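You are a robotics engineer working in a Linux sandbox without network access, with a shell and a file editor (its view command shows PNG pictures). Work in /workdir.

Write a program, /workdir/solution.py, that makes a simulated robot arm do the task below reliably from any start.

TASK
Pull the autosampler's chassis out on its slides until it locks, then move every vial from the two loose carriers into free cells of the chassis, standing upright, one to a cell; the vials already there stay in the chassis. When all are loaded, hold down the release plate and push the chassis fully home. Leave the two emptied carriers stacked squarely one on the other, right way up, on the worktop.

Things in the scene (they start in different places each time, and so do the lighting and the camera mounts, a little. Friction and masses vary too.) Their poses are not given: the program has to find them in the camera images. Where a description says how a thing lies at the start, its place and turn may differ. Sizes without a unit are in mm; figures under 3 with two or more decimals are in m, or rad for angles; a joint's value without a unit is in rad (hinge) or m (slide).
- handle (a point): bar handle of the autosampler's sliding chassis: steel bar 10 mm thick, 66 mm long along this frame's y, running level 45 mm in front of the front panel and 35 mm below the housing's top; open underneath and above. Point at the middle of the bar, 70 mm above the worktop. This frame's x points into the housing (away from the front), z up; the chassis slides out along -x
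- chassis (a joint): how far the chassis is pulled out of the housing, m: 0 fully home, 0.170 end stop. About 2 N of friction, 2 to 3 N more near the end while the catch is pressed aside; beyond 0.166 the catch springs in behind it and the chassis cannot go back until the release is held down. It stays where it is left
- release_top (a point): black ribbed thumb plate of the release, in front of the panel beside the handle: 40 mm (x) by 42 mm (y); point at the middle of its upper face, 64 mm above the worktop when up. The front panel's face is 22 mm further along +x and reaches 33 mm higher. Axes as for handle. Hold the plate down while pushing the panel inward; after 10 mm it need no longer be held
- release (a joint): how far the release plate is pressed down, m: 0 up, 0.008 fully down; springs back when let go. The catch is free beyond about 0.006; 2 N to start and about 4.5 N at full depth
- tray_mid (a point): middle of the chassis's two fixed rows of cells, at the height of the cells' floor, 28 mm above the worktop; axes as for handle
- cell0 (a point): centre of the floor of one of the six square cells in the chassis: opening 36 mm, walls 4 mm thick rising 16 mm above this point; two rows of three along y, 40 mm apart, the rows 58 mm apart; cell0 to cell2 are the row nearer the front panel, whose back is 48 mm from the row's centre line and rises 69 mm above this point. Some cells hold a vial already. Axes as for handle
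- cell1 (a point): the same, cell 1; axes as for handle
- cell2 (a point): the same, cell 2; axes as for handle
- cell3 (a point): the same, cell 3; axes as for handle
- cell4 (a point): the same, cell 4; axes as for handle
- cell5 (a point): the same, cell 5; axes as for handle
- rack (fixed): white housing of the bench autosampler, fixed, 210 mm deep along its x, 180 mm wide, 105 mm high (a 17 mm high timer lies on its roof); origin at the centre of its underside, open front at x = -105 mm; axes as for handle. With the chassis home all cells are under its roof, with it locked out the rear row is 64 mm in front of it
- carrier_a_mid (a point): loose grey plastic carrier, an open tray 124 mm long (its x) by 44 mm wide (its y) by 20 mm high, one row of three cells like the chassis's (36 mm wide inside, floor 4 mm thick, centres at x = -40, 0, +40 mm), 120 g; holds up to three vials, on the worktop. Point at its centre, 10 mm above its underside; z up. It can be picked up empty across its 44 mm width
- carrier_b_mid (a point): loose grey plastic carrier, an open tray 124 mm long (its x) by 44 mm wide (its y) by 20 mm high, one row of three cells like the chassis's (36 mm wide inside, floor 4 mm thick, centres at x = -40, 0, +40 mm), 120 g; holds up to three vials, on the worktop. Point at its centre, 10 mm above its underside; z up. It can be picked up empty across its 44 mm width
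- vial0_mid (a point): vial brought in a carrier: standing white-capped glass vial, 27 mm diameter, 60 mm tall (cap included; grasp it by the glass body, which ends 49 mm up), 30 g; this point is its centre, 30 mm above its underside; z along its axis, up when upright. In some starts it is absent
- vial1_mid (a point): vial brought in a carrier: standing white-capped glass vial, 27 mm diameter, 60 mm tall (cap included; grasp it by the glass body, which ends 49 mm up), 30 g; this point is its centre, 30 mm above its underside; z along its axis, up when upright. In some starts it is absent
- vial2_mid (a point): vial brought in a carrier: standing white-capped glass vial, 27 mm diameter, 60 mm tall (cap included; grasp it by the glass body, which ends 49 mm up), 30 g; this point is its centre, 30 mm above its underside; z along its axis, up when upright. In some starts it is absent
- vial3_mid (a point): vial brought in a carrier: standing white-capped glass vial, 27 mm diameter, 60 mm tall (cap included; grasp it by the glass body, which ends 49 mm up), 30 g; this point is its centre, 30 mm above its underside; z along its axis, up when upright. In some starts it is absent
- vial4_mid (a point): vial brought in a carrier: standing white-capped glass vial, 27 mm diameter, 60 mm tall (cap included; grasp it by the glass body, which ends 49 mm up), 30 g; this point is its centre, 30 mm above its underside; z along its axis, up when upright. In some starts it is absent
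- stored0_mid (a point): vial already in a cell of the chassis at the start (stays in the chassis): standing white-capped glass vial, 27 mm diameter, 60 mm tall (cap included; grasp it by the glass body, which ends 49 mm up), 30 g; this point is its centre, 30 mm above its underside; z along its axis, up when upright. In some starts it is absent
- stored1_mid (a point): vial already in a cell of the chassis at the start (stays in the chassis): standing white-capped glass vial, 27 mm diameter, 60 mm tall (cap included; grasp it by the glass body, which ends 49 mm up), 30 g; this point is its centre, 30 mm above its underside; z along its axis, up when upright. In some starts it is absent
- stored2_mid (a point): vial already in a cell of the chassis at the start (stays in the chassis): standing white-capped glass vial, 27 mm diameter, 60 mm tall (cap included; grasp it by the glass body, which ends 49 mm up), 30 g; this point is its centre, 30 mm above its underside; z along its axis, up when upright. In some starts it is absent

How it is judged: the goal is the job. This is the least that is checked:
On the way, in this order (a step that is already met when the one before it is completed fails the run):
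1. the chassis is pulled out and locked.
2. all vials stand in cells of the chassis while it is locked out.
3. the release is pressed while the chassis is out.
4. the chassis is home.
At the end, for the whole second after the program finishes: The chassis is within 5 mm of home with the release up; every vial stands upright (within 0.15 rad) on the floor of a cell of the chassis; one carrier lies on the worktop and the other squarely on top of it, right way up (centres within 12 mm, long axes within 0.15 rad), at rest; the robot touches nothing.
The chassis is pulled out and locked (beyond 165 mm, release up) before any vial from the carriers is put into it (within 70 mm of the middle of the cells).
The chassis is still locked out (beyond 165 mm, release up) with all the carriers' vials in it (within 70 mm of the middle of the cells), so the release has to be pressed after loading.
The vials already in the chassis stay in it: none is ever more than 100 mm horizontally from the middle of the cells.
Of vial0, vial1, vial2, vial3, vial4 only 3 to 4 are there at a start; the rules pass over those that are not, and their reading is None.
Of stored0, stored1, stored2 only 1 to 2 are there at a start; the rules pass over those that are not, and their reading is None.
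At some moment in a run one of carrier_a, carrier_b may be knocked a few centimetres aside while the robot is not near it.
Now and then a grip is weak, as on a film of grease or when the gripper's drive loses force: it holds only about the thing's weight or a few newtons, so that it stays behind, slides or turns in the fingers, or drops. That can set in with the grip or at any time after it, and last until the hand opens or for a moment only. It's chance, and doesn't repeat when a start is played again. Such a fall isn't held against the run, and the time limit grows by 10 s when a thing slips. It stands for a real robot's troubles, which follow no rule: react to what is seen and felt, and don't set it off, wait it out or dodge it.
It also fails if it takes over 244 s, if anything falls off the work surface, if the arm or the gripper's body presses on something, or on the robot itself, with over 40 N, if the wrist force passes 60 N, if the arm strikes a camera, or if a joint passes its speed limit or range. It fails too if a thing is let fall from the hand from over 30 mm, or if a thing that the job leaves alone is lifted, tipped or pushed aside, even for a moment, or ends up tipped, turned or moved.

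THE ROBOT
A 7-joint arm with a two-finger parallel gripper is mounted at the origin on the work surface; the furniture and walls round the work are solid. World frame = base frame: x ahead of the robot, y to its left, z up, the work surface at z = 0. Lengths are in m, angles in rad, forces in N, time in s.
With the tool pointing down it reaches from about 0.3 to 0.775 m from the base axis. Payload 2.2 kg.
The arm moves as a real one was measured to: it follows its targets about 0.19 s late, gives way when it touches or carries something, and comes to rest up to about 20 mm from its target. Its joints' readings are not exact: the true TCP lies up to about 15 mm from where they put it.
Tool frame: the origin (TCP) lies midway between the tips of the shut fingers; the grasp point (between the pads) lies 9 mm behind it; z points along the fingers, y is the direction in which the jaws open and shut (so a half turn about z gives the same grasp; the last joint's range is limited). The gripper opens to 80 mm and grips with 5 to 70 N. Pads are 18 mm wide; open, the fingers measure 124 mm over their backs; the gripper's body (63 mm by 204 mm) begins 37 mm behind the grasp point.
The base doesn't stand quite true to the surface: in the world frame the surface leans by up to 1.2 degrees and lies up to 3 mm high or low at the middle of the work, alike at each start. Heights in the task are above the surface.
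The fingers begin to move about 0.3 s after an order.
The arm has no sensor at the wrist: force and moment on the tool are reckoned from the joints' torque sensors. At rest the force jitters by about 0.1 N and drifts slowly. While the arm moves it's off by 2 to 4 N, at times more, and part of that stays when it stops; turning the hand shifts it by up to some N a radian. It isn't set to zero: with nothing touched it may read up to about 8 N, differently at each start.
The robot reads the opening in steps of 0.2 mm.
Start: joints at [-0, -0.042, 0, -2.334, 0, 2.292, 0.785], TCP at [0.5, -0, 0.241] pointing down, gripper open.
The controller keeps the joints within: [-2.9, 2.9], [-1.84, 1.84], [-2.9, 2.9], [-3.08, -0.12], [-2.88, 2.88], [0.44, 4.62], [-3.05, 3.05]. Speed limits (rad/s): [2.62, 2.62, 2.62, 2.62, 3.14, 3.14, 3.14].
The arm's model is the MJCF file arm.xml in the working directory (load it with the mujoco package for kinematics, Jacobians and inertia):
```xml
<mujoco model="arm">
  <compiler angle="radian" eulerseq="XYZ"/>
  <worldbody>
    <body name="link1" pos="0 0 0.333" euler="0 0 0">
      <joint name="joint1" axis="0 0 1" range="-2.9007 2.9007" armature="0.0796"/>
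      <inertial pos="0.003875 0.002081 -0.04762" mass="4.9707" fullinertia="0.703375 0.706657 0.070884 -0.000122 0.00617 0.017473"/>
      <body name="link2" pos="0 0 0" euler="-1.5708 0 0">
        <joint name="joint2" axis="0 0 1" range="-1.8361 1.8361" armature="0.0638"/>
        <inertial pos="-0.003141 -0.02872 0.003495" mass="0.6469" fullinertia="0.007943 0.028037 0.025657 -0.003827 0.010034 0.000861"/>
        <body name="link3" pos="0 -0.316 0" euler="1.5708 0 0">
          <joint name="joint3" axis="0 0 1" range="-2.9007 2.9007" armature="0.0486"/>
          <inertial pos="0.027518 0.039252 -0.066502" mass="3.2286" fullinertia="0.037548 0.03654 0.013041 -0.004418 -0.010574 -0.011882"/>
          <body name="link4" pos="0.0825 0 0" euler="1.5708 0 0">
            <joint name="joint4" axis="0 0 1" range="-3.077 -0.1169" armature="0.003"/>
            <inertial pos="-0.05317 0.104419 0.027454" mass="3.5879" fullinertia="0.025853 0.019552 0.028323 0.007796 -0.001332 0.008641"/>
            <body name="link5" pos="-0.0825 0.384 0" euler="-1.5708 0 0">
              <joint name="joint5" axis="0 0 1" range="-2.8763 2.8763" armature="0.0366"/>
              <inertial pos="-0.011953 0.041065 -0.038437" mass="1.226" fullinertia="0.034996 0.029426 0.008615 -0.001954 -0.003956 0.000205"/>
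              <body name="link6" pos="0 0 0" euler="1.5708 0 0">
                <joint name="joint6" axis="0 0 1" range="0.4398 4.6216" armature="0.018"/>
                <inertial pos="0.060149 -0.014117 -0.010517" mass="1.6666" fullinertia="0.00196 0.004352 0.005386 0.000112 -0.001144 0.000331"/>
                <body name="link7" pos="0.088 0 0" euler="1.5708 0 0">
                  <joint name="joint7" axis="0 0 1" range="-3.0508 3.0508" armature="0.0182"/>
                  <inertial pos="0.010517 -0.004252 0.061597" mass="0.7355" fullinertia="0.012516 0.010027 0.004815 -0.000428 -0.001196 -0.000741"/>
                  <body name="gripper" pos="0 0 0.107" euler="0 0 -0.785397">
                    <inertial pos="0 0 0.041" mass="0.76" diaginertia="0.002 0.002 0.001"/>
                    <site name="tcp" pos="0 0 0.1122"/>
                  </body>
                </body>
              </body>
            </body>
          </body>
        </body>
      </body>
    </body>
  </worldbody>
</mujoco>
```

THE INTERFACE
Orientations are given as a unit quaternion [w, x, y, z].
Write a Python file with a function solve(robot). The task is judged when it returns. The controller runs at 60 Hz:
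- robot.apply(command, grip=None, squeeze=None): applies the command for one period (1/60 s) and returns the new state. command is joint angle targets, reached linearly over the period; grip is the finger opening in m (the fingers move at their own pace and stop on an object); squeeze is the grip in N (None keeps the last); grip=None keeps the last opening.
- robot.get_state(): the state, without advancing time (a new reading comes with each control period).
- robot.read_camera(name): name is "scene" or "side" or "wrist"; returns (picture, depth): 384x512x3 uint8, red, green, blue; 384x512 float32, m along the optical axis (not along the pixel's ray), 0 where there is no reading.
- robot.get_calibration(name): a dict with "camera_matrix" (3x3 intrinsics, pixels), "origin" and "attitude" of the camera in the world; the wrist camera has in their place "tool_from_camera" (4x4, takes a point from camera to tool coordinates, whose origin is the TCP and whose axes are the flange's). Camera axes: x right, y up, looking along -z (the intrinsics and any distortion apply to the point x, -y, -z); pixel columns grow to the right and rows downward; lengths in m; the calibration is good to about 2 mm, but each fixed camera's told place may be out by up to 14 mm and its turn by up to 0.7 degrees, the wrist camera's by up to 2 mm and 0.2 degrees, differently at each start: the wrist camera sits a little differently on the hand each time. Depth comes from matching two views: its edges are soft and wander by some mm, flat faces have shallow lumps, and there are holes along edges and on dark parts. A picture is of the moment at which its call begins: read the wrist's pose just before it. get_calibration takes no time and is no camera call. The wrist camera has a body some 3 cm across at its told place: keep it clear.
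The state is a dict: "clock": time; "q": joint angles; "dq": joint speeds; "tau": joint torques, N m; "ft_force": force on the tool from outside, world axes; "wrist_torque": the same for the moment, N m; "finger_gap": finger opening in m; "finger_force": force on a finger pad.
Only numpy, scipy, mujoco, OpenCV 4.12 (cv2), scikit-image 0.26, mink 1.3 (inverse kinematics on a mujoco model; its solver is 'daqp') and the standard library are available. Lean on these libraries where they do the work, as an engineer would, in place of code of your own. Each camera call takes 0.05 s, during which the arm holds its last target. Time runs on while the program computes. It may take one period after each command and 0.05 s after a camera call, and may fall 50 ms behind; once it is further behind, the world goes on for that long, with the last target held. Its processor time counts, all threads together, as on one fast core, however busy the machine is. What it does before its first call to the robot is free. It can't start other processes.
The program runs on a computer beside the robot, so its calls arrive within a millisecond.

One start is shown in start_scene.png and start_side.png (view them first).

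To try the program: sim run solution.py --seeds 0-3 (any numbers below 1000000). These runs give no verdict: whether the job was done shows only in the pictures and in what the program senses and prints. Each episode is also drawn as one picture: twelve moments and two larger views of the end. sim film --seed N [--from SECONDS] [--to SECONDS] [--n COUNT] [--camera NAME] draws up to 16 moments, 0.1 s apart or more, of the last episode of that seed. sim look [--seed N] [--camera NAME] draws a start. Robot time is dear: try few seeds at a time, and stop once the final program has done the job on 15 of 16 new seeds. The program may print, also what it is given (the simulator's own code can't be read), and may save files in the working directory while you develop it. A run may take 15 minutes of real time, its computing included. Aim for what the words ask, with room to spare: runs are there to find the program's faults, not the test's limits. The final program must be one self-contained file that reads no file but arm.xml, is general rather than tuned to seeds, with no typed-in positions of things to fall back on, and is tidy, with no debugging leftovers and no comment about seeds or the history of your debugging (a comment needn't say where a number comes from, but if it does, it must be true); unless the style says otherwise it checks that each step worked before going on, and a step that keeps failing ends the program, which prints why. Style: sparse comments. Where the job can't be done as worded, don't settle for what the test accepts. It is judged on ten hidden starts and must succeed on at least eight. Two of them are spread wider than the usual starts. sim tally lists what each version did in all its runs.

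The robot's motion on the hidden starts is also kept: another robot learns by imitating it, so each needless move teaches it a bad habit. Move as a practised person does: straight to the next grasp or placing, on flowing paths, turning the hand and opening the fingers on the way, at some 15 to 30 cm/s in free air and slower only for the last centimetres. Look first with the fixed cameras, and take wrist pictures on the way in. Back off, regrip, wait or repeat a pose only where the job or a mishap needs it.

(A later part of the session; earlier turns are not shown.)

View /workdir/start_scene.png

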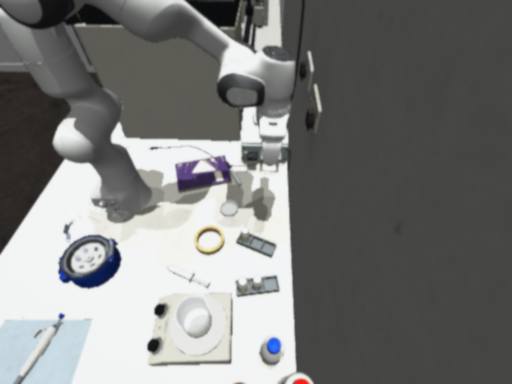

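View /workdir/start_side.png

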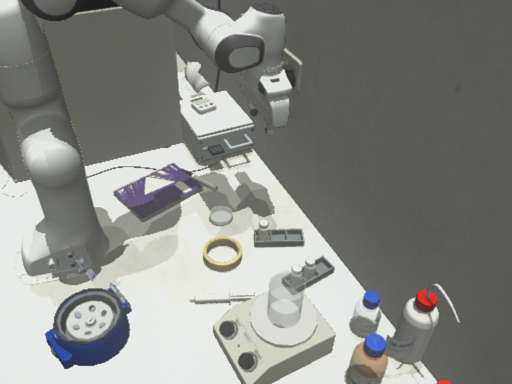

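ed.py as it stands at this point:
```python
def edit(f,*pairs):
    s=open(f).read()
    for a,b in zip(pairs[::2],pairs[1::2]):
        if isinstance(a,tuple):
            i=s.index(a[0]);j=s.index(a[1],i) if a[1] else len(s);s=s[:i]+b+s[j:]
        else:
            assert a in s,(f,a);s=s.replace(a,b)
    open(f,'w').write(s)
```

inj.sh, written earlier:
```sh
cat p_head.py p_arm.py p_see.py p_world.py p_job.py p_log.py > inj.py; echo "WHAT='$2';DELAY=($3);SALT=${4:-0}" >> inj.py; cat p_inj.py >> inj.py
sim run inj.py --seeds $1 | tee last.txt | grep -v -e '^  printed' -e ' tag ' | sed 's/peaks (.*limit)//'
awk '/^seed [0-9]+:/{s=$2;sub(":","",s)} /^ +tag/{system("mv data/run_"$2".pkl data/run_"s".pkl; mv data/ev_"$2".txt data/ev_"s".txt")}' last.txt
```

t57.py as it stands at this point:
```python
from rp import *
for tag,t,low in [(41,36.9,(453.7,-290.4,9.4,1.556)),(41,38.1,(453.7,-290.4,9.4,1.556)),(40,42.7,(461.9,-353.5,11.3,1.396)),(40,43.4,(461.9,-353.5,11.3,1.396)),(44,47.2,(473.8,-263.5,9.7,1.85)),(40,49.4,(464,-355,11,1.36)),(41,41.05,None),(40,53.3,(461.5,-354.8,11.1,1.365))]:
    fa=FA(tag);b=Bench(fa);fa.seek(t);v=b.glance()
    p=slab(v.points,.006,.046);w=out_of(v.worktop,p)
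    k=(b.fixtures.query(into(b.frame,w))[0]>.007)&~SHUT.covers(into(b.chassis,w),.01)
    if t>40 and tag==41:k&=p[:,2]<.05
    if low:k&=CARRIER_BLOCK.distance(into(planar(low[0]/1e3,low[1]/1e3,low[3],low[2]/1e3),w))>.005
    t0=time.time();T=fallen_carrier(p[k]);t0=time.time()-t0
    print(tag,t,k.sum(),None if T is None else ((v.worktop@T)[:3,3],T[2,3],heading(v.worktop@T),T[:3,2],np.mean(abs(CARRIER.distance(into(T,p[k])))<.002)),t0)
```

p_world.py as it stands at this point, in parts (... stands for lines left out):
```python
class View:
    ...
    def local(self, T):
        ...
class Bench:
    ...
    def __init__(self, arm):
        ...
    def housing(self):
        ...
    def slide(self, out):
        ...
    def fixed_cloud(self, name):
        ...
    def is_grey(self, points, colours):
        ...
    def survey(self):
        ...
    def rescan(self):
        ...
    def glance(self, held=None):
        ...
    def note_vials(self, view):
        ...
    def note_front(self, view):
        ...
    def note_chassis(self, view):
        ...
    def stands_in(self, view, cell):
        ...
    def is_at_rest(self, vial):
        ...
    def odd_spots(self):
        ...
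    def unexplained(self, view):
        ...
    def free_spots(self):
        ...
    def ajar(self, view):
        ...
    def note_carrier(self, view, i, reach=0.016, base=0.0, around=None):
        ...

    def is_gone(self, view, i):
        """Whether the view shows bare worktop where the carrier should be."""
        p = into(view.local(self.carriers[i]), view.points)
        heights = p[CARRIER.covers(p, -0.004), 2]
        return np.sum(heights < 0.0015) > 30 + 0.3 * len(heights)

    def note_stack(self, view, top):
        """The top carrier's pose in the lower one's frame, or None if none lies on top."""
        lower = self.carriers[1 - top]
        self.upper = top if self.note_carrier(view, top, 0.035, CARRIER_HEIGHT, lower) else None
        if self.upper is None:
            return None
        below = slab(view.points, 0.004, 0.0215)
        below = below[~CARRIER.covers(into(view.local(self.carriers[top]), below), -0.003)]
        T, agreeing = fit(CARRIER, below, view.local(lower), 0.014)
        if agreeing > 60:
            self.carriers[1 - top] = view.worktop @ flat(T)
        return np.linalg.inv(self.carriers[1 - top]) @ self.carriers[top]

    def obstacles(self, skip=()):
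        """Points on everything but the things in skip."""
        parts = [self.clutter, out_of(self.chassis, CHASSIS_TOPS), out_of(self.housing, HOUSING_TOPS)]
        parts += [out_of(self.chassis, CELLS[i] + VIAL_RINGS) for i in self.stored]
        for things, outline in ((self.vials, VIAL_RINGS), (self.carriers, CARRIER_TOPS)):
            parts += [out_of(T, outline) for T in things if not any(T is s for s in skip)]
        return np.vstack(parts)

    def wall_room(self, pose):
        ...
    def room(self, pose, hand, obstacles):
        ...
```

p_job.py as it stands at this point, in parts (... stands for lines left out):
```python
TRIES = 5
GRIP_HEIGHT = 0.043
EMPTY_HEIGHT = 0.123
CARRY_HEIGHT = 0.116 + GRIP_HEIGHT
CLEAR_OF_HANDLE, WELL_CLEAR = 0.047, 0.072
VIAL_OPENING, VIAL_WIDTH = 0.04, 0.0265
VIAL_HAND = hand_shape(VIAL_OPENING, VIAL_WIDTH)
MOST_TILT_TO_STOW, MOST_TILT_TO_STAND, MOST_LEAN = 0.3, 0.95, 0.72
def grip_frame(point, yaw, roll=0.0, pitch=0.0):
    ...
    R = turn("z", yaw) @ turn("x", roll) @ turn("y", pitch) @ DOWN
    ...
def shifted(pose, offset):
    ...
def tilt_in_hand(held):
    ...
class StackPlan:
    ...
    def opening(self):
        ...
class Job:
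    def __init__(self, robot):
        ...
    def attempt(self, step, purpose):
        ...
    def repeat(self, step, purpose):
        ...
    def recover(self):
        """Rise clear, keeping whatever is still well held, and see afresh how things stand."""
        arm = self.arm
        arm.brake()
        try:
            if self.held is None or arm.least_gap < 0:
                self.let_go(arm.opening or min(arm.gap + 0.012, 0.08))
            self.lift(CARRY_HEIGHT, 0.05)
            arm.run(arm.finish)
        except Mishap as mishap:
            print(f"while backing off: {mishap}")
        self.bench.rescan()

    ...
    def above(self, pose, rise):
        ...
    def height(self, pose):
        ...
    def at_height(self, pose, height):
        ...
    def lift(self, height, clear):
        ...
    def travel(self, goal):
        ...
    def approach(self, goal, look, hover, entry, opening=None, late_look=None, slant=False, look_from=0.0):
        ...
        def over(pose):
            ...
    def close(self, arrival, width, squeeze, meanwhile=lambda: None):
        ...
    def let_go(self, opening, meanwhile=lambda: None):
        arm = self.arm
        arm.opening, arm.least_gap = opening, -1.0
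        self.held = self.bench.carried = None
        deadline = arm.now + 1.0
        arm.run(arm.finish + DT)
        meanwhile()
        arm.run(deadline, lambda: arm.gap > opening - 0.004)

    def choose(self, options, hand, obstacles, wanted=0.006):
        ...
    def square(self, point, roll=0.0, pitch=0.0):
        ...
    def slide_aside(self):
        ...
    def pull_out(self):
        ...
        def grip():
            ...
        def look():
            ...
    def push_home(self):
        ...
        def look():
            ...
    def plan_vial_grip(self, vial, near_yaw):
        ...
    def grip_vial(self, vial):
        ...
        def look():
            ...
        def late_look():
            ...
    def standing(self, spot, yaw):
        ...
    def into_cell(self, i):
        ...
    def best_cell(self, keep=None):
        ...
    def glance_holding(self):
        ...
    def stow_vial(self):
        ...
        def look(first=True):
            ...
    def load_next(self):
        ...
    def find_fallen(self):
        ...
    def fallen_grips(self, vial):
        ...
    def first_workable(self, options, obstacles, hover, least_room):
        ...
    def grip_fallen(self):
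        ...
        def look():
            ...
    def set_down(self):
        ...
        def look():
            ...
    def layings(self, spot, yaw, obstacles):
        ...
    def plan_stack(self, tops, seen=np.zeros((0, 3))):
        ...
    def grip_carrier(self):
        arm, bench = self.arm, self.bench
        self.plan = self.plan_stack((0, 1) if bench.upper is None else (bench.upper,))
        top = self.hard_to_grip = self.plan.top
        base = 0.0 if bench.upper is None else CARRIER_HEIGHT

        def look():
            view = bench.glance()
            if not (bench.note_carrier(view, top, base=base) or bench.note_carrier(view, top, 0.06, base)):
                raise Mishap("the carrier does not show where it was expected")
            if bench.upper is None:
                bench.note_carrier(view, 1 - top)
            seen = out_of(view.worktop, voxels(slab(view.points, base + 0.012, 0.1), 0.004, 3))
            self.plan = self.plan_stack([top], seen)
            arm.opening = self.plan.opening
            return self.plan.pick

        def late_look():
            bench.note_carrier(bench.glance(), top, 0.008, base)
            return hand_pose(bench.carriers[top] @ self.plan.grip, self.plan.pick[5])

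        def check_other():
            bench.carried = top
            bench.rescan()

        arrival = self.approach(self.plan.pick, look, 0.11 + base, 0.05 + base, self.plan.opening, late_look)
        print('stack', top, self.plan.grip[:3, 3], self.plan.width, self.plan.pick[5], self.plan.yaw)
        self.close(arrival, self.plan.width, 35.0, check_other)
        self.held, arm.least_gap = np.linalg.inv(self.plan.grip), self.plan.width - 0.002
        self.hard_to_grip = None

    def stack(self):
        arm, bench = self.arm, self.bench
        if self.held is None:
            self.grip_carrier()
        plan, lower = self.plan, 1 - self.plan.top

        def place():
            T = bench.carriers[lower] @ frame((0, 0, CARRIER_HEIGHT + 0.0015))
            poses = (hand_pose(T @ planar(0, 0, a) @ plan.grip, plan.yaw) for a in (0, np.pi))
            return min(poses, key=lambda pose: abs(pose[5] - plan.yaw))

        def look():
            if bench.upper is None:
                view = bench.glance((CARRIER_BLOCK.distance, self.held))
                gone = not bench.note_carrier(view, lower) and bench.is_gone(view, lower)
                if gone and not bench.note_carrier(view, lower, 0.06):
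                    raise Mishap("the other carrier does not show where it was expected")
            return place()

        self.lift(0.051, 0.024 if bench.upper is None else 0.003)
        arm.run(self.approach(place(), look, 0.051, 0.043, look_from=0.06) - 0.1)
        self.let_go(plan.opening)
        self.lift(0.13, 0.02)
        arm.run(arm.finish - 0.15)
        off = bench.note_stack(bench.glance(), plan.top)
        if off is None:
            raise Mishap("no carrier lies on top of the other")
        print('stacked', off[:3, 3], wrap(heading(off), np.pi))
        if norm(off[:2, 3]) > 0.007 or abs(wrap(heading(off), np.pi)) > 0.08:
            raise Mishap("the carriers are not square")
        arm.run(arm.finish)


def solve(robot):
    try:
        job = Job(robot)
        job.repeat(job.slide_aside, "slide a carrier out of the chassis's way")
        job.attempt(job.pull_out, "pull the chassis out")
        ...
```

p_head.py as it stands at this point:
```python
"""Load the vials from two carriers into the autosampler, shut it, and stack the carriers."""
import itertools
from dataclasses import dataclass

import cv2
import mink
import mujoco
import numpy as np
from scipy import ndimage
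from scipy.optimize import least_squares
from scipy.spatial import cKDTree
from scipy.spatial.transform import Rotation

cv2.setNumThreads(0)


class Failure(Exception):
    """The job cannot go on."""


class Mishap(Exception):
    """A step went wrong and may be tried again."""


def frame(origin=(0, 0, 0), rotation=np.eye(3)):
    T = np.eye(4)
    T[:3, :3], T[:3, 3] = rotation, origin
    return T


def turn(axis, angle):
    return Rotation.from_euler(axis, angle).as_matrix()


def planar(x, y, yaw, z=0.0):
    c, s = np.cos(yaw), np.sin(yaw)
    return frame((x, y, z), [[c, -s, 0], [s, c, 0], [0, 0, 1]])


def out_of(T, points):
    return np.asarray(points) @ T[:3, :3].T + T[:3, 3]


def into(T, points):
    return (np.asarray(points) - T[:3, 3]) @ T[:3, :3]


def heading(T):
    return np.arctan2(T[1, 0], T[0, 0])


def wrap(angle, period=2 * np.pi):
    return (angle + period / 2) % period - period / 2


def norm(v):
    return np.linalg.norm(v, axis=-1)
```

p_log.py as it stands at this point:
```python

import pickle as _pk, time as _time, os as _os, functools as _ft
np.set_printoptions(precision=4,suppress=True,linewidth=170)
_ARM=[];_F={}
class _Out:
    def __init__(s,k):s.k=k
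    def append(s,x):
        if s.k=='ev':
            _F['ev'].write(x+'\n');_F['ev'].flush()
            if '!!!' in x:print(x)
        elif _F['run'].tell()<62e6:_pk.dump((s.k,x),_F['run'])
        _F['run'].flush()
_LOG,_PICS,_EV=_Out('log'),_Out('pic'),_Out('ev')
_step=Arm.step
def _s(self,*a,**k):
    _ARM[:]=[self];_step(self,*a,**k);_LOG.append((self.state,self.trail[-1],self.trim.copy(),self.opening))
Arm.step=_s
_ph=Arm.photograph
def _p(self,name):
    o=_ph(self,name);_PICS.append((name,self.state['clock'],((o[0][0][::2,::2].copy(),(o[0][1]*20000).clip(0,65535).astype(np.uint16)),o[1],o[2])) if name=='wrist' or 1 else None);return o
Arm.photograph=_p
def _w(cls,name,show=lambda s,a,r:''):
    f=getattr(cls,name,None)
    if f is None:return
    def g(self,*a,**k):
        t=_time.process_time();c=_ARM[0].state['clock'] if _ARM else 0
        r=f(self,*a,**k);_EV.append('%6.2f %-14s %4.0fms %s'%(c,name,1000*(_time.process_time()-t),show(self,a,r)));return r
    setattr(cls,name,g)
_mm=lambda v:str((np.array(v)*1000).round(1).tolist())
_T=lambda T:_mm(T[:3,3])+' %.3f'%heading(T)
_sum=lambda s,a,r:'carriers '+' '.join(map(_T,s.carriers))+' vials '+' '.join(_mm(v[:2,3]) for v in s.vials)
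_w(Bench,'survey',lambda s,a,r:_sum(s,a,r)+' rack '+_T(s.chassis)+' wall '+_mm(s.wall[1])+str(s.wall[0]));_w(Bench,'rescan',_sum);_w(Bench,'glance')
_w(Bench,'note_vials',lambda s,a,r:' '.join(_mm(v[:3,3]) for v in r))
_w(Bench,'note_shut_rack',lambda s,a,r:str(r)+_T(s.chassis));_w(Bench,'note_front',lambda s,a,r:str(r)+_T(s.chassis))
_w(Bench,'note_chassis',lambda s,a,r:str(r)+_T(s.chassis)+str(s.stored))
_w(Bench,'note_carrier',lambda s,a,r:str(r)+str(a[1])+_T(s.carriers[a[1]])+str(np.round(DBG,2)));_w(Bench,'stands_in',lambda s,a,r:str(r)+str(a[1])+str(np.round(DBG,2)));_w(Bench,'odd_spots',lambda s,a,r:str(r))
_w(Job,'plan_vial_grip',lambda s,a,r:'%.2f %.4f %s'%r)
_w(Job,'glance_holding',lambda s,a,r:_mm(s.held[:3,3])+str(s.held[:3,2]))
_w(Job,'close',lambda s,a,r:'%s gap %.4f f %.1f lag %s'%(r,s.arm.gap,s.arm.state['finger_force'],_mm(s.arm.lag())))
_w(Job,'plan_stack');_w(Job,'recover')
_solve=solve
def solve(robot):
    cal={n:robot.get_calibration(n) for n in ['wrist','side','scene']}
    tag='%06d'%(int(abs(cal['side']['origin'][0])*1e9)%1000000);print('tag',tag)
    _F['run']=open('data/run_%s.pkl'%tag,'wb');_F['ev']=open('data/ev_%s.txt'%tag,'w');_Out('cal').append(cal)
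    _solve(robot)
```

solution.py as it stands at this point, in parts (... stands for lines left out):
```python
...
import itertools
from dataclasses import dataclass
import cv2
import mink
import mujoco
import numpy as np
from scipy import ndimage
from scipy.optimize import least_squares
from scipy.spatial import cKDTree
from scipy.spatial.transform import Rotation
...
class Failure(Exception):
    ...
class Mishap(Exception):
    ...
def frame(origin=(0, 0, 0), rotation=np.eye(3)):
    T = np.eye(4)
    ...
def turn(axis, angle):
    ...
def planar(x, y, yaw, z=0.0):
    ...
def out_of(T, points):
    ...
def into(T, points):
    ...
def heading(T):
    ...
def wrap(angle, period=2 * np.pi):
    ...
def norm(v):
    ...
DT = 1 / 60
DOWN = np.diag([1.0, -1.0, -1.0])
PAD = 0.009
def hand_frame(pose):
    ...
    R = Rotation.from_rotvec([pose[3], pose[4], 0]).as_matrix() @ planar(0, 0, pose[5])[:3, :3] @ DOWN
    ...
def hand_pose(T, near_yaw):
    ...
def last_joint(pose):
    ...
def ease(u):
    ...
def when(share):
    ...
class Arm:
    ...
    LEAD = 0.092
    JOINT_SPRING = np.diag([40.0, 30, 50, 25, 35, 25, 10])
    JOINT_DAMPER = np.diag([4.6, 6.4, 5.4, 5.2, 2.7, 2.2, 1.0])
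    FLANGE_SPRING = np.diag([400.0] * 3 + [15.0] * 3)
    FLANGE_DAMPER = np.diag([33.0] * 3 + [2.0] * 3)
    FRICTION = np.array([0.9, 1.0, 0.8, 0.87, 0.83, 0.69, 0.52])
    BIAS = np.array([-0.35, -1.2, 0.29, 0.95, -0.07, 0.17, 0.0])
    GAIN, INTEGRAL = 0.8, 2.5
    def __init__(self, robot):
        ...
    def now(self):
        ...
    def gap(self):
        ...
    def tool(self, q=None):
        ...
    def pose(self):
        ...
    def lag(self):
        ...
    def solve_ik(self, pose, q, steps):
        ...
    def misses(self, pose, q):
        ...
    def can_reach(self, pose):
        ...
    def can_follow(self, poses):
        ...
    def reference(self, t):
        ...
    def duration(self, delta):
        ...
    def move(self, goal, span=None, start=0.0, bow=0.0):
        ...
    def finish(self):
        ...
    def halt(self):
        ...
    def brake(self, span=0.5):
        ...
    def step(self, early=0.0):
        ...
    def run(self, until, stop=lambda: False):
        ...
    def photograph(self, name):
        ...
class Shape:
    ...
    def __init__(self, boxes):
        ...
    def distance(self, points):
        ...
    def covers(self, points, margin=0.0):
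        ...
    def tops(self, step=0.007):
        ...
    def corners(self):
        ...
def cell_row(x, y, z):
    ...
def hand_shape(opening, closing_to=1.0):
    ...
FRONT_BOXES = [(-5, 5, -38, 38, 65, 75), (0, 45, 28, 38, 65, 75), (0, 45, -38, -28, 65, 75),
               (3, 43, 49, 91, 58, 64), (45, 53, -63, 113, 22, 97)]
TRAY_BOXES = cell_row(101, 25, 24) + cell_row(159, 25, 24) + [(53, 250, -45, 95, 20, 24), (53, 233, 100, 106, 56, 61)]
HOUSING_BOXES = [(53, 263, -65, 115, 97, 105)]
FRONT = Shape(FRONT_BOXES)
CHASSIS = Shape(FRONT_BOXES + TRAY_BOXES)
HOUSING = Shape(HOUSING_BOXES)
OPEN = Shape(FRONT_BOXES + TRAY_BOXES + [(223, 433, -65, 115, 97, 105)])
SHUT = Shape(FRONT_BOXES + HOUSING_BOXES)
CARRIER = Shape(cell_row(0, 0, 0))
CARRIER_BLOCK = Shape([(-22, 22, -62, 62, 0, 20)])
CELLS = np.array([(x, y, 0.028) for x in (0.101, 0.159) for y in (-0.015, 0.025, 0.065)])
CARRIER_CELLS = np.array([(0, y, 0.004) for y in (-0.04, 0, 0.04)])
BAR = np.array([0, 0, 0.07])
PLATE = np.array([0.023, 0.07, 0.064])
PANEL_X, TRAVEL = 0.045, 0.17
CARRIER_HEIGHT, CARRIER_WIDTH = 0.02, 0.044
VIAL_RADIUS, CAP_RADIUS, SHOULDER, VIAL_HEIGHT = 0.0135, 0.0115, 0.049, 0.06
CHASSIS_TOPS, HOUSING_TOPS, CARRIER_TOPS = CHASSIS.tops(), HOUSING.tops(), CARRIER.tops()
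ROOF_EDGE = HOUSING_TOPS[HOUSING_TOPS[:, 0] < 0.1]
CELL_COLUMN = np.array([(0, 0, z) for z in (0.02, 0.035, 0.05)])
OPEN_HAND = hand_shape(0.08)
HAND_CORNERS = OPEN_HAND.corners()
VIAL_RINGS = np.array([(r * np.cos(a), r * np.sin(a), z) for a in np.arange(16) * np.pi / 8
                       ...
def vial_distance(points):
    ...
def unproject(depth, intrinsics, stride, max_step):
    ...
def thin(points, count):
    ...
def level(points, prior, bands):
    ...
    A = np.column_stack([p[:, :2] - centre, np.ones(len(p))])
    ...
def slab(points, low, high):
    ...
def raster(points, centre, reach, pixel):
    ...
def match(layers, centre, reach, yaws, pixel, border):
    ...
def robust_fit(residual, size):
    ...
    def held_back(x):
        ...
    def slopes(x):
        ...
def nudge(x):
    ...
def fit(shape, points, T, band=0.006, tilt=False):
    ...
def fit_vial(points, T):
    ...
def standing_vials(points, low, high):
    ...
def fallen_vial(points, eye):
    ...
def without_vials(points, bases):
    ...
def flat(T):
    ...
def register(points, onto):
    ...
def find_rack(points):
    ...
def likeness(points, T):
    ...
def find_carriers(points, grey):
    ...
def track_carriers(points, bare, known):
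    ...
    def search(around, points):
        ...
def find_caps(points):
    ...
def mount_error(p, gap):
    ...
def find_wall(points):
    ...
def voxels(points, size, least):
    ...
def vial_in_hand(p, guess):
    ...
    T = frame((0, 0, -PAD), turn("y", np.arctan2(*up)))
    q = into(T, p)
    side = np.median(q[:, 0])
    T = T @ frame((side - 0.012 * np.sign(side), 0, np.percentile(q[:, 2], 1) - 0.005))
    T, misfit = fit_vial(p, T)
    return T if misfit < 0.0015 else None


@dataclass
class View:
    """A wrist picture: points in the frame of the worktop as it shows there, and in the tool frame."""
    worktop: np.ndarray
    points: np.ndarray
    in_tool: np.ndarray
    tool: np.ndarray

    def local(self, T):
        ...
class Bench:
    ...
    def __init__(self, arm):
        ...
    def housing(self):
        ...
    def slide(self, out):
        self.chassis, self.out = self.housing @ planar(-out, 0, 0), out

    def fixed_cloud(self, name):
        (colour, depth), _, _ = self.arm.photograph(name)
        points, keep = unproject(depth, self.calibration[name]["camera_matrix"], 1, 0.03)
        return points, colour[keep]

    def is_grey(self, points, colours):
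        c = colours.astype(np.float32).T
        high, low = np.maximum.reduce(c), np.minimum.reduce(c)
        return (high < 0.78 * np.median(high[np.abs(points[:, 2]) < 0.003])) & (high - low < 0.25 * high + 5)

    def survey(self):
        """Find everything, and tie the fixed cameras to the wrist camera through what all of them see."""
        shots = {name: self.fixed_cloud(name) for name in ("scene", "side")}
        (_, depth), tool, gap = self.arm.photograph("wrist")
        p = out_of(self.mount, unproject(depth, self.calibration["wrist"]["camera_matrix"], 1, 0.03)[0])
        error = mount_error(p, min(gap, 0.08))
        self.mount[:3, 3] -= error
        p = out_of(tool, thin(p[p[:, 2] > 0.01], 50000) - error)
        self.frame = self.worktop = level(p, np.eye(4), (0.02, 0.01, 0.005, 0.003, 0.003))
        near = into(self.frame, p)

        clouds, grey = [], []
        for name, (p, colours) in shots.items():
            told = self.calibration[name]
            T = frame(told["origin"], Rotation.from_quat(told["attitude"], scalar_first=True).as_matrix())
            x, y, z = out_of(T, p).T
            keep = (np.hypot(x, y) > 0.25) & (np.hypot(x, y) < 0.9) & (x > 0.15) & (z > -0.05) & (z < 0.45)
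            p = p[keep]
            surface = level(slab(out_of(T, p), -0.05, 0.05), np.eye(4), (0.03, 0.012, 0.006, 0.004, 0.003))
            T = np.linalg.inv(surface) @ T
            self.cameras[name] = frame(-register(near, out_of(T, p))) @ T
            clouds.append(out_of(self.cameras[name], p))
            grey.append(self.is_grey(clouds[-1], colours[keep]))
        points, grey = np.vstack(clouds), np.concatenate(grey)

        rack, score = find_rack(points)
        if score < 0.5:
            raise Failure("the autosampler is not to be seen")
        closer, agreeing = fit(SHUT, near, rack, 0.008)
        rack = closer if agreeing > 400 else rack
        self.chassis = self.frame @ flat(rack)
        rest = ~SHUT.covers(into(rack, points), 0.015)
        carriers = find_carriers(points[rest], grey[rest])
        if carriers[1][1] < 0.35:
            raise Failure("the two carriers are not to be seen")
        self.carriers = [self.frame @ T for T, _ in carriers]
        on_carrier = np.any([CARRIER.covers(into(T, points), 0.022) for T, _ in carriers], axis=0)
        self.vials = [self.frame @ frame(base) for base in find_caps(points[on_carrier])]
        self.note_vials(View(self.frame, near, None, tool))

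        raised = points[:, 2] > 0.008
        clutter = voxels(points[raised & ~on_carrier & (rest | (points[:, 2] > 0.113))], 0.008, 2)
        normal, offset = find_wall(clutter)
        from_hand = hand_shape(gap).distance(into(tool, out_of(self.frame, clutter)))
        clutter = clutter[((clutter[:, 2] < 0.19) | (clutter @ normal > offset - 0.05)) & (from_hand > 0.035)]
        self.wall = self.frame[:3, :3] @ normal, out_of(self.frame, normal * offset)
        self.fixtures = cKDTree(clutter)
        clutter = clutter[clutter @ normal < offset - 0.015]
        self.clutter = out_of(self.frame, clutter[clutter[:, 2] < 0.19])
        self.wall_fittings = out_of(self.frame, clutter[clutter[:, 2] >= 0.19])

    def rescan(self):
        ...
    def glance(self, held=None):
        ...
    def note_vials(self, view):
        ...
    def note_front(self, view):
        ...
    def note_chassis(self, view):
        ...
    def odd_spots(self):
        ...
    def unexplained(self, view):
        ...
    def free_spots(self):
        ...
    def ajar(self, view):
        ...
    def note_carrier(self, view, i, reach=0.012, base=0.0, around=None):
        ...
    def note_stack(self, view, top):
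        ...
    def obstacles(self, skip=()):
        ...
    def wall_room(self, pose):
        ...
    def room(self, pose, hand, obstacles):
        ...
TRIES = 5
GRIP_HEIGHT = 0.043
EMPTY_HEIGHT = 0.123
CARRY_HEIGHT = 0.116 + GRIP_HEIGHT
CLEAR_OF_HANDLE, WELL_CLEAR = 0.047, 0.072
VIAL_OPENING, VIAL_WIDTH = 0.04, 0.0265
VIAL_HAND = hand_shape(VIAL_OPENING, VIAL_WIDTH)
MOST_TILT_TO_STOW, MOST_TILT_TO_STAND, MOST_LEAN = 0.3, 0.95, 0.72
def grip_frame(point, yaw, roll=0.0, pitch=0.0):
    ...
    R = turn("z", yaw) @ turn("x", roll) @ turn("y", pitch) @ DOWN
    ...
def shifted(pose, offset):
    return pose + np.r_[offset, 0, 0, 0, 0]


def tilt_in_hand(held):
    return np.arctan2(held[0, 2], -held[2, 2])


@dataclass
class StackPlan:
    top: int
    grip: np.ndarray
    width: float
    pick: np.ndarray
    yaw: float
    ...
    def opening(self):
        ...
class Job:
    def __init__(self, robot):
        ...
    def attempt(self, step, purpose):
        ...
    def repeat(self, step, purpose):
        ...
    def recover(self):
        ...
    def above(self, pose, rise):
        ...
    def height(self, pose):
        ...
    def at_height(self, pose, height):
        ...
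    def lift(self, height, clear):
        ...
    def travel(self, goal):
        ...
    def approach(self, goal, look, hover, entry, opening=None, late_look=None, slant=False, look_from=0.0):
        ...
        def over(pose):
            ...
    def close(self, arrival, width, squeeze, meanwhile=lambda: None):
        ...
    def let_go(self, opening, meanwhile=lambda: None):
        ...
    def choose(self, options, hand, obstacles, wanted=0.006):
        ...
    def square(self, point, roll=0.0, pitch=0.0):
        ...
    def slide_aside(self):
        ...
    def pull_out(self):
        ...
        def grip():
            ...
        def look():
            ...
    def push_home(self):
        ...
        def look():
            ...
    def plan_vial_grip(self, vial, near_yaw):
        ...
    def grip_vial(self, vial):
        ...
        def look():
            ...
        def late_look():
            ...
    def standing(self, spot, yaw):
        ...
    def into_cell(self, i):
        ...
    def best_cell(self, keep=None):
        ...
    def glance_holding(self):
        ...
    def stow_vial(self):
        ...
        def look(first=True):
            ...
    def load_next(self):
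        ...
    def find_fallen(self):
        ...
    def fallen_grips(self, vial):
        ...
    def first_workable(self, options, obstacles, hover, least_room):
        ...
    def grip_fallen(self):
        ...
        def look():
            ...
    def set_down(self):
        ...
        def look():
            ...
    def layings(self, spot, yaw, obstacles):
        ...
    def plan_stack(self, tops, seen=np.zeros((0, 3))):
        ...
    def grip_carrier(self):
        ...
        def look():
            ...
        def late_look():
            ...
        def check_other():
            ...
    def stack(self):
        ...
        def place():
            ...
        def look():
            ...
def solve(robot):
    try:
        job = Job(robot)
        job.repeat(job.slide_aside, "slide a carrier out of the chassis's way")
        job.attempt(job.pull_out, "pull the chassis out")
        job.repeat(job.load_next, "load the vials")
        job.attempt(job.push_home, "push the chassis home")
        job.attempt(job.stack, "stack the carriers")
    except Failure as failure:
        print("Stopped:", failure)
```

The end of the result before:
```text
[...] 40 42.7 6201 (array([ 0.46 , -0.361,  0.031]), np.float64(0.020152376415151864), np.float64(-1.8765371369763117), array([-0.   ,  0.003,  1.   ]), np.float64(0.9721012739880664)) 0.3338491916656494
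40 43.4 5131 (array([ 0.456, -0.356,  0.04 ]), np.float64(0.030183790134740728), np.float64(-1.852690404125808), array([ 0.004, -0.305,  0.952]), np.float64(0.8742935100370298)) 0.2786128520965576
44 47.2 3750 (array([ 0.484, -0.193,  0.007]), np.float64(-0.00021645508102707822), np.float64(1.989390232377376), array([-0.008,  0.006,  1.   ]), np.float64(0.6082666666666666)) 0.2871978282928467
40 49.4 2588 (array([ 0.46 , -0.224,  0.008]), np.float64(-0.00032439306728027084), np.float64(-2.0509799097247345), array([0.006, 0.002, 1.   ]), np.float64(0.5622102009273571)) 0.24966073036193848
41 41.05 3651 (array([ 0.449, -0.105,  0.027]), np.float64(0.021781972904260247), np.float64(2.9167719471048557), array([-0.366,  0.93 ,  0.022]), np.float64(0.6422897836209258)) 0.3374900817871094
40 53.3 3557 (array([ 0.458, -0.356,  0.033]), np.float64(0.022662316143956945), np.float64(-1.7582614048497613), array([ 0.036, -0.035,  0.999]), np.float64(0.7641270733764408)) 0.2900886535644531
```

```bash
cd /workdir && python - <<'E'
s=open('t57.py').read()
s=s.replace("    if low:k&=CARRIER_BLOCK.distance(into(planar(low[0]/1e3,low[1]/1e3,low[3],low[2]/1e3),w))>.005","    if low:k&=~CARRIER.covers(into(planar(low[0]/1e3,low[1]/1e3,low[3],low[2]/1e3),w),.004)|(p[:,2]>.0225)")
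open('t57.py','w').write(s)
E
python t57.py | sed 's/np.float64//g'
```

```text
41 36.9 5481 (array([ 0.452, -0.26 ,  0.025]), (0.01683240282542669), (-1.5320455333293843), array([-0.003,  0.562,  0.827]), (0.78890713373472)) 0.31234192848205566
41 38.1 10083 (array([ 0.451, -0.258,  0.024]), (0.015999467916818354), (-1.594892650282393), array([0.001, 0.584, 0.812]), (0.9857185361499554)) 0.34878110885620117
40 42.7 12865 (array([ 0.46 , -0.361,  0.03 ]), (0.019991546465965147), (-1.8692204669979842), array([0.001, 0.003, 1.   ]), (0.9877186164010883)) 0.2986574172973633
40 43.4 10343 (array([ 0.46, -0.36,  0.03]), (0.0200055193049184), (-1.8754102079968238), array([0.   , 0.003, 1.   ]), (0.9529150149859809)) 0.30094122886657715
44 47.2 3750 (array([ 0.484, -0.193,  0.007]), (-0.00021645508102707822), (1.989390232377376), array([-0.008,  0.006,  1.   ]), (0.6082666666666666)) 0.29940199851989746
40 49.4 2588 (array([ 0.46 , -0.224,  0.008]), (-0.00032439306728027084), (-2.0509799097247345), array([0.006, 0.002, 1.   ]), (0.5622102009273571)) 0.24434614181518555
41 41.05 3651 (array([ 0.449, -0.105,  0.027]), (0.021781972904260247), (2.9167719471048557), array([-0.366,  0.93 ,  0.022]), (0.6422897836209258)) 0.35650157928466797
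40 53.3 7434 (array([ 0.462, -0.357,  0.03 ]), (0.020015402118131013), (-1.7786108484177003), array([0.002, 0.004, 1.   ]), (0.8949421576540221)) 0.2439711093902588
```

```bash
cd /workdir && python - <<'E'
from ed import edit
edit('p_world.py',
("    def note_stack(self","    def obstacles"),
'''    def note_fallen_carrier(self, view):
        """Update the carrier that has left the hand, however it lies; False if it doesn't show."""
        top, self.upper = self.upper, None
        p = slab(view.points, 0.006, 0.046)
        world = out_of(view.worktop, p)
        keep = (self.fixtures.query(into(self.frame, world))[0] > 0.007) & ~SHUT.covers(into(self.chassis, world), 0.01)
        keep &= ~CARRIER.covers(into(self.carriers[1 - top], world), 0.004) | (p[:, 2] > 0.0225)
        T = fallen_carrier(p[keep])
        if T is None:
            return False
        if T[2, 2] < 0.7:
            raise Failure("a carrier has fallen on its side")
        self.upper = top if T[2, 3] > 0.005 else None
        self.carriers[top] = view.worktop @ T
        return True

    def is_stacked(self, view):
        """Whether the upper carrier lies squarely on the other, whose pose the view refines."""
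        top, lower = self.upper, 1 - self.upper
        below = slab(view.points, 0.004, 0.0215)
        below = below[~CARRIER.covers(into(view.local(self.carriers[top]), below), -0.003)]
        T, agreeing = fit(CARRIER, below, view.local(self.carriers[lower]), 0.014)
        if agreeing > 60:
            self.carriers[lower] = view.worktop @ flat(T)
        off = np.linalg.inv(self.carriers[lower]) @ self.carriers[top]
        DBG[:]=[*off[:3,3]*1000,wrap(heading(off), np.pi),agreeing]
        return norm(off[:2, 3]) < 0.007 and abs(wrap(heading(off), np.pi)) < 0.08 and off[2, 2] > np.cos(0.1)

''')
edit('p_job.py',
("        arm.brake()\n        try:","        self.bench.rescan()"),
'''        arm.brake()
        if self.held is None or arm.least_gap < 0:
            with suppress(Mishap):
                self.let_go(arm.opening or min(arm.gap + 0.012, 0.08))
        with suppress(Mishap):
            self.lift(CARRY_HEIGHT, 0.05)
            arm.run(arm.finish)
''',
'''        self.held = self.bench.carried = None
''','''        if self.bench.carried is not None:
            self.bench.upper = self.bench.carried
        self.held = self.bench.carried = None
''',
("        self.plan = self.plan_stack((0, 1) if","def solve"),
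'''        self.plan = self.plan_stack((0, 1) if bench.upper is None else (bench.upper,))
        top = self.hard_to_grip = self.plan.top

        def look():
            view = bench.glance()
            if not (bench.note_carrier(view, top) or bench.note_carrier(view, top, 0.06)):
                raise Mishap("the carrier does not show where it was expected")
            bench.note_carrier(view, 1 - top)
            self.plan = self.plan_stack([top], out_of(view.worktop, voxels(slab(view.points, 0.012, 0.1), 0.004, 3)))
            arm.opening = self.plan.opening
            return self.plan.pick

        def late_look():
            bench.note_carrier(bench.glance(), top, 0.008)
            return hand_pose(bench.carriers[top] @ self.plan.grip, self.plan.pick[5])

        def check_other():
            bench.carried = top
            bench.rescan()

        pick, opening = self.plan.pick, self.plan.opening
        if bench.upper is None:
            arrival = self.approach(pick, look, 0.11, 0.05, opening, late_look)
        else:
            arrival = self.approach(pick, lambda: pick, 0.12, 0.08, opening, slant=True)
        self.close(arrival, self.plan.width, 35.0, check_other)
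        self.held, arm.least_gap = np.linalg.inv(self.plan.grip), self.plan.width - 0.002
        self.hard_to_grip = None

    def stack(self):
        arm, bench = self.arm, self.bench
        if self.held is None and bench.upper is not None:
            view = bench.glance()
            if not bench.note_fallen_carrier(view):
                raise Mishap("the carrier that left the hand does not show")
            if bench.upper is not None and bench.is_stacked(view):
                return
        if self.held is None:
            self.grip_carrier()
        plan, lower = self.plan, 1 - self.plan.top

        def place():
            T = bench.carriers[lower] @ frame((0, 0, CARRIER_HEIGHT + 0.0015))
            poses = (hand_pose(T @ planar(0, 0, a) @ plan.grip, plan.yaw) for a in (0, np.pi))
            return min(poses, key=lambda pose: abs(pose[5] - plan.yaw))

        def look():
            if bench.upper is None:
                view = bench.glance((CARRIER_BLOCK.distance, self.held))
                gone = not bench.note_carrier(view, lower) and bench.is_gone(view, lower)
                if gone and not bench.note_carrier(view, lower, 0.06):
                    raise Mishap("the other carrier does not show where it was expected")
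            return place()

        self.lift(0.051, 0.024 if bench.upper is None else 0.01)
        arm.run(self.approach(place(), look, 0.051, 0.043, look_from=0.06) - 0.1)
        self.let_go(plan.opening)
        self.lift(0.13, 0.02)
        arm.run(arm.finish - 0.15)
        view = bench.glance()
        on_top = bench.note_carrier(view, plan.top, 0.035, CARRIER_HEIGHT, bench.carriers[lower])
        if not (on_top and bench.is_stacked(view)):
            raise Mishap("the carriers do not lie squarely one on the other")
        arm.run(arm.finish)


''')
edit('p_head.py',"import itertools\n","import itertools\nfrom contextlib import suppress\n")
edit('p_log.py',"_w(Job,'plan_stack');","_w(Bench,'note_fallen_carrier',lambda s,a,r:str(r)+str(s.upper)+' '.join(_T(T)+str(T[:3,2]) for T in s.carriers));_w(Bench,'is_stacked',lambda s,a,r:'!!! '+str(r)+str(np.round(DBG,3)));_w(Job,'plan_stack',lambda s,a,r:str((r.top,r.grip[:3,3],r.width,r.pick)));")
E
bash inj.sh 40,41,44,50 grip_carrier 0.7,1.05
```

```text
seed 40: ran (48.21 s, 0.99 s of it while the program computed)
  : {'wrist_N': 17.76, 'joint_speed': 0.62}
    inject at 41.3 (+0.84)
    41.9 s, trying to stack the carriers: the thing slipped out of the fingers
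     43.06 is_stacked       12ms !!! False[ -2.851  -2.265  19.996  -0.177 255.   ]
     46.83 is_stacked        0ms !!! True[ 2.063  1.759 19.555 -0.013  0.   ]
seed 41: ran (44.71 s, 1.04 s of it while the program computed)
  : {'wrist_N': 12.66, 'joint_speed': 0.61}
    inject at 34.1 (+0.97)
    34.7 s, trying to stack the carriers: the thing slipped out of the fingers
     36.48 is_stacked       12ms !!! False[ 29.946  -0.096  17.028   0.069 517.   ]
     43.33 is_stacked        0ms !!! True[-1.708  1.225 19.27  -0.     0.   ]
seed 44: ran (52.41 s, 1.26 s of it while the program computed)
  : {'wrist_N': 13.11, 'joint_speed': 0.65}
    inject at 44.4 (+0.72)
    45.0 s, trying to stack the carriers: the thing slipped out of the fingers
     51.02 is_stacked        8ms !!! True[  1.351  -2.338  19.992  -0.002 157.   ]
seed 50: ran (46.74 s, 0.86 s of it while the program computed)
  : {'wrist_N': 11.8, 'joint_speed': 0.61}
    inject at 43.6 (+0.87)
     45.36 is_stacked        4ms !!! True[ -0.574  -0.981  19.623  -0.011 122.   ]
seed 40 drawn, picture: /workdir/pics/film_96_40.png
seed 41 drawn, picture: /workdir/pics/film_96_41.png
seed 44 drawn, picture: /workdir/pics/film_96_44.png
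seed 50 drawn, picture: /workdir/pics/film_96_50.png
4 run
```

View /workdir/pics/film_96_41.png

```bash
cd /workdir && awk '$1>34' data/ev_41.txt | cut -c1-200; awk '$1>41' data/ev_40.txt | cut -c1-200
```

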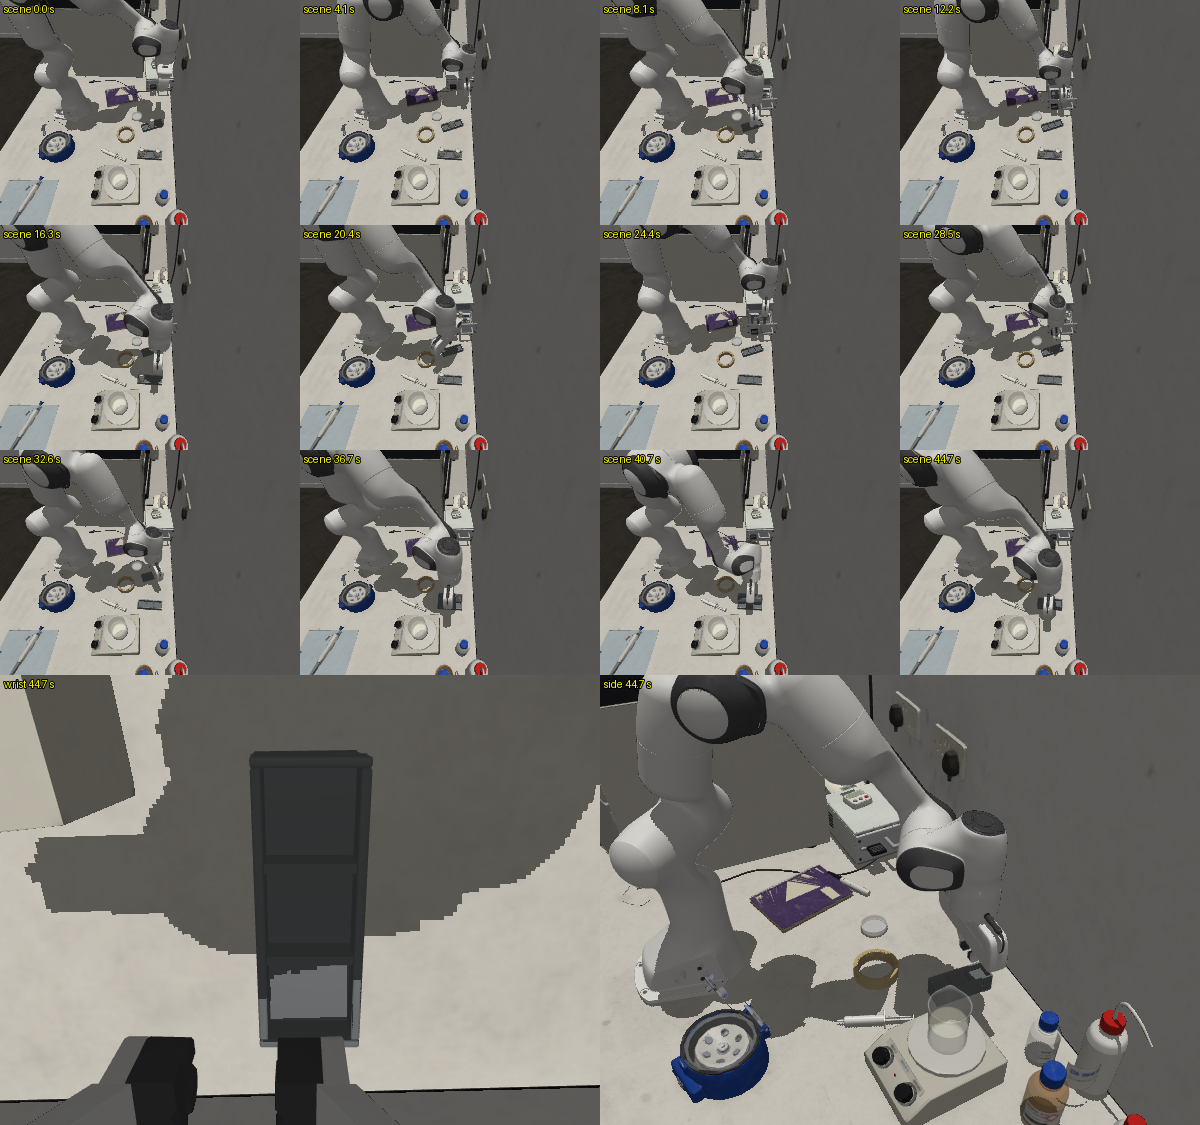

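```text
 34.27 glance           22ms 
 34.33 note_carrier     20ms True1[453.9, -290.4, 9.3] 1.558[  0.27 615.     1.  ]
 36.28 rescan           47ms carriers [461.4, -109.3, 5.6] 1.977 [453.9, -290.4, 9.3] 1.558 vials 
 34.68 recover         261ms 
 36.42 glance           13ms 
 36.48 note_fallen_carrier  375ms True0[451.9, -260.3, 24.8] -1.535[-0.0173  0.5971  0.802 ] [453.9, -290.4, 9.3] 1.558[-0.0363  0.0322  0.9988]
 36.48 is_stacked       12ms !!! False[ 29.946  -0.096  17.028   0.069 517.   ]
 36.48 plan_stack       32ms (0, array([0.02 , 0.   , 0.008]), 0.004, array([ 0.4522, -0.2661,  0.0504, -0.64  , -0.0185,  3.1762,  0.    ]))
 39.64 rescan           50ms carriers [451.9, -260.3, 24.8] -1.535 [451.9, -290.7, 8.7] 1.556 vials [463.9, -287.8]
 38.59 close           217ms None gap 0.0037 f 35.0 lag [-0.4, -0.1, 0.3]
 43.26 glance           12ms 
 43.33 note_carrier     28ms True0[450.1, -291.8, 28.0] 1.556[  0.67 521.     1.  ]
 43.33 is_stacked        0ms !!! True[-1.708  1.225 19.27  -0.     0.   ]
 41.39 glance           20ms 
 41.46 note_carrier     20ms True1[461.4, -352.4, 11.1] 1.325[  0.19 544.     1.  ]
 42.86 rescan           44ms carriers [491.4, -228.2, 8.6] 1.278 [461.4, -352.4, 11.1] 1.325 vials 
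 41.89 recover         155ms 
 42.99 glance           14ms 
 43.06 note_fallen_carrier  252ms True0[460.1, -359.5, 30.6] 1.239[-0.0248  0.029   0.9993] [461.4, -352.4, 11.1] 1.325[-0.0283  0.0413  0.9987]
 43.06 is_stacked       12ms !!! False[ -2.851  -2.265  19.996  -0.177 255.   ]
 43.06 plan_stack       16ms (0, array([ 0.   , -0.02 ,  0.005]), 0.044, array([ 0.4786, -0.3656,  0.0453, -0.029 , -0.0248,  2.81  ,  0.    ]))
 44.64 rescan           34ms carriers [460.1, -359.5, 30.6] 1.239 [458.7, -357.0, 10.5] 1.416 vials 
 43.54 close           174ms None gap 0.0438 f 35.0 lag [0.1, -0.6, 0.7]
 46.76 glance           11ms 
 46.83 note_carrier     28ms True0[456.9, -354.1, 29.9] 1.403[  0.7  645.     0.97]
 46.83 is_stacked        0ms !!! True[ 2.063  1.759 19.555 -0.013  0.   ]
```

```bash
cd /workdir && mkdir -p bak && cp p_*.py bak/ && sed -i '/DBG/d' p_world.py && python - <<'E'
from ed import edit
s=open('p_world.py').read().lstrip('\n')
open('p_world.py','w').write('\n\n'+s)
edit('p_world.py',("    def is_grey(self","    def survey"),"","self.is_grey(","is_grey(",
"@dataclass\nclass View","# ---------------------------------------------------------------- the scene\n\n@dataclass\nclass View")
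edit('p_see.py',"def slab(",'''def is_grey(points, colours):
    c = colours.astype(np.float32).T
    high, low = np.maximum.reduce(c), np.minimum.reduce(c)
    return (high < 0.78 * np.median(high[np.abs(points[:, 2]) < 0.003])) & (high - low < 0.25 * high + 5)


def slab(''')
edit('p_job.py','''        print("Stopped:", failure)
''','''        print("Stopped:", failure)
    else:
        print("Done: the vials are loaded, the chassis is home and the carriers are stacked.")
''')
s=open('p_log.py').read()
s=s.replace("+str(np.round(DBG,2))","").replace("'!!! '+str(r)+str(np.round(DBG,3))","'!!! '+str(r)+_T(np.linalg.inv(s.carriers[0])@s.carriers[1])")
open('p_log.py','w').write(s)
E
cat > build.sh <<'E'
python - <<'P'
parts=[open(f'p_{n}.py').read().strip('\n') for n in 'head arm see world job'.split()]
open('solution.py','w').write('\n\n\n'.join(parts)+'\n')
P
E
bash build.sh; python -m pyflakes solution.py 2>&1 | head; python - <<'E'
import ast,re,collections
s=open('/workdir/solution.py').read();t=ast.parse(s)
c=collections.Counter(re.findall(r'[A-Za-z_]\w*',s))
print([k for k,v in c.items() if v==1 and re.search(r'(def|class) %s\b|^%s\b.*=|self\.%s\b[^(]*= |import .*\b%s\b'%(k,k,k,k),s,re.M)])
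for n in ast.walk(t):
    if isinstance(n,ast.FunctionDef):
        st={x.id for x in ast.walk(n) if isinstance(x,ast.Name) and isinstance(x.ctx,ast.Store)}|{a.arg for a in n.args.args}
        ld={x.id for x in ast.walk(n) if isinstance(x,ast.Name) and isinstance(x.ctx,ast.Load)}
        if st-ld-{'_','self'}:print(n.name,st-ld)
for i,l in enumerate(s.split('\n'),1):
    if len(l)>120:print(i,len(l),l.strip())
print(len(s.split('\n')),'\n\n\n\n' in s)
E
grep -n 'print\|#' solution.py; grep -n '\.tool\b' solution.py
```

```text
['numpy']
1366 121 arrival = self.approach(self.into_cell(cell), look, CARRY_HEIGHT, 0.094 + GRIP_HEIGHT, None, lambda: look(False))
1446 122 clear = all(bench.room(self.above(pose, rise), VIAL_HAND, obstacles) > least_room for rise in (0, 0.03, 0.07))
1525 128 lying = planar(0, 0, np.arctan2(axis[1], axis[0]) - heading(spot), VIAL_RADIUS) @ frame((0, 0, 0), turn("y", np.pi / 2))
1643 False
61:# ---------------------------------------------------------------- motion
117:        # With joint 7 at its limit, it is the hand's yaw that gives way.
272:# ---------------------------------------------------------------- shapes
316:# Each thing's frame lies on the worktop. The chassis's is under the handle, and the housing's is
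317:# that of the chassis when home. A carrier's has y along its length.
355:# ---------------------------------------------------------------- seeing
705:# ---------------------------------------------------------------- the scene
1019:# ---------------------------------------------------------------- the job
1072:                print(f"{self.arm.state['clock']:.1f} s, trying to {purpose}: {mishap}")
1095:    # Strokes. A lift, a travel and a descent overlap as far as the things nearby allow.
1196:    # The chassis
1206:        # The vial nearest the middle of those in the way draws the carrier along straightest.
1281:    # Vials
1396:    # A fallen vial is gripped with the hand leaning towards its cap and stood up by leaning the
1397:    # other way. Where there is no room to lean, it is first laid on a clear patch of worktop.
1430:        # A vial that the jaws meet a little askew comes square as they shut; a steep one may be met any way.
1534:    # Carriers
1640:        print("Stopped:", failure)
1642:        print("Done: the vials are loaded, the chassis is home and the carriers are stacked.")
123:        self.goal = hand_pose(self.tool(), 0.0)
144:        return np.r_[hand_pose(self.tool(), self.reference(self.now)[5])[:6], self.state["q"][2]]
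160:        off = np.linalg.inv(hand_frame(pose)) @ self.tool(q)
226:        self.tool(q)
266:        tool, gap = self.tool(), self.gap
806:        keep &= hand_shape(self.arm.gap).distance(into(self.arm.tool(), world)) > 0.004
1413:            for vial in fallen_vials(bench.unexplained(view), (view.tool @ bench.mount)[:3, 3]):
```

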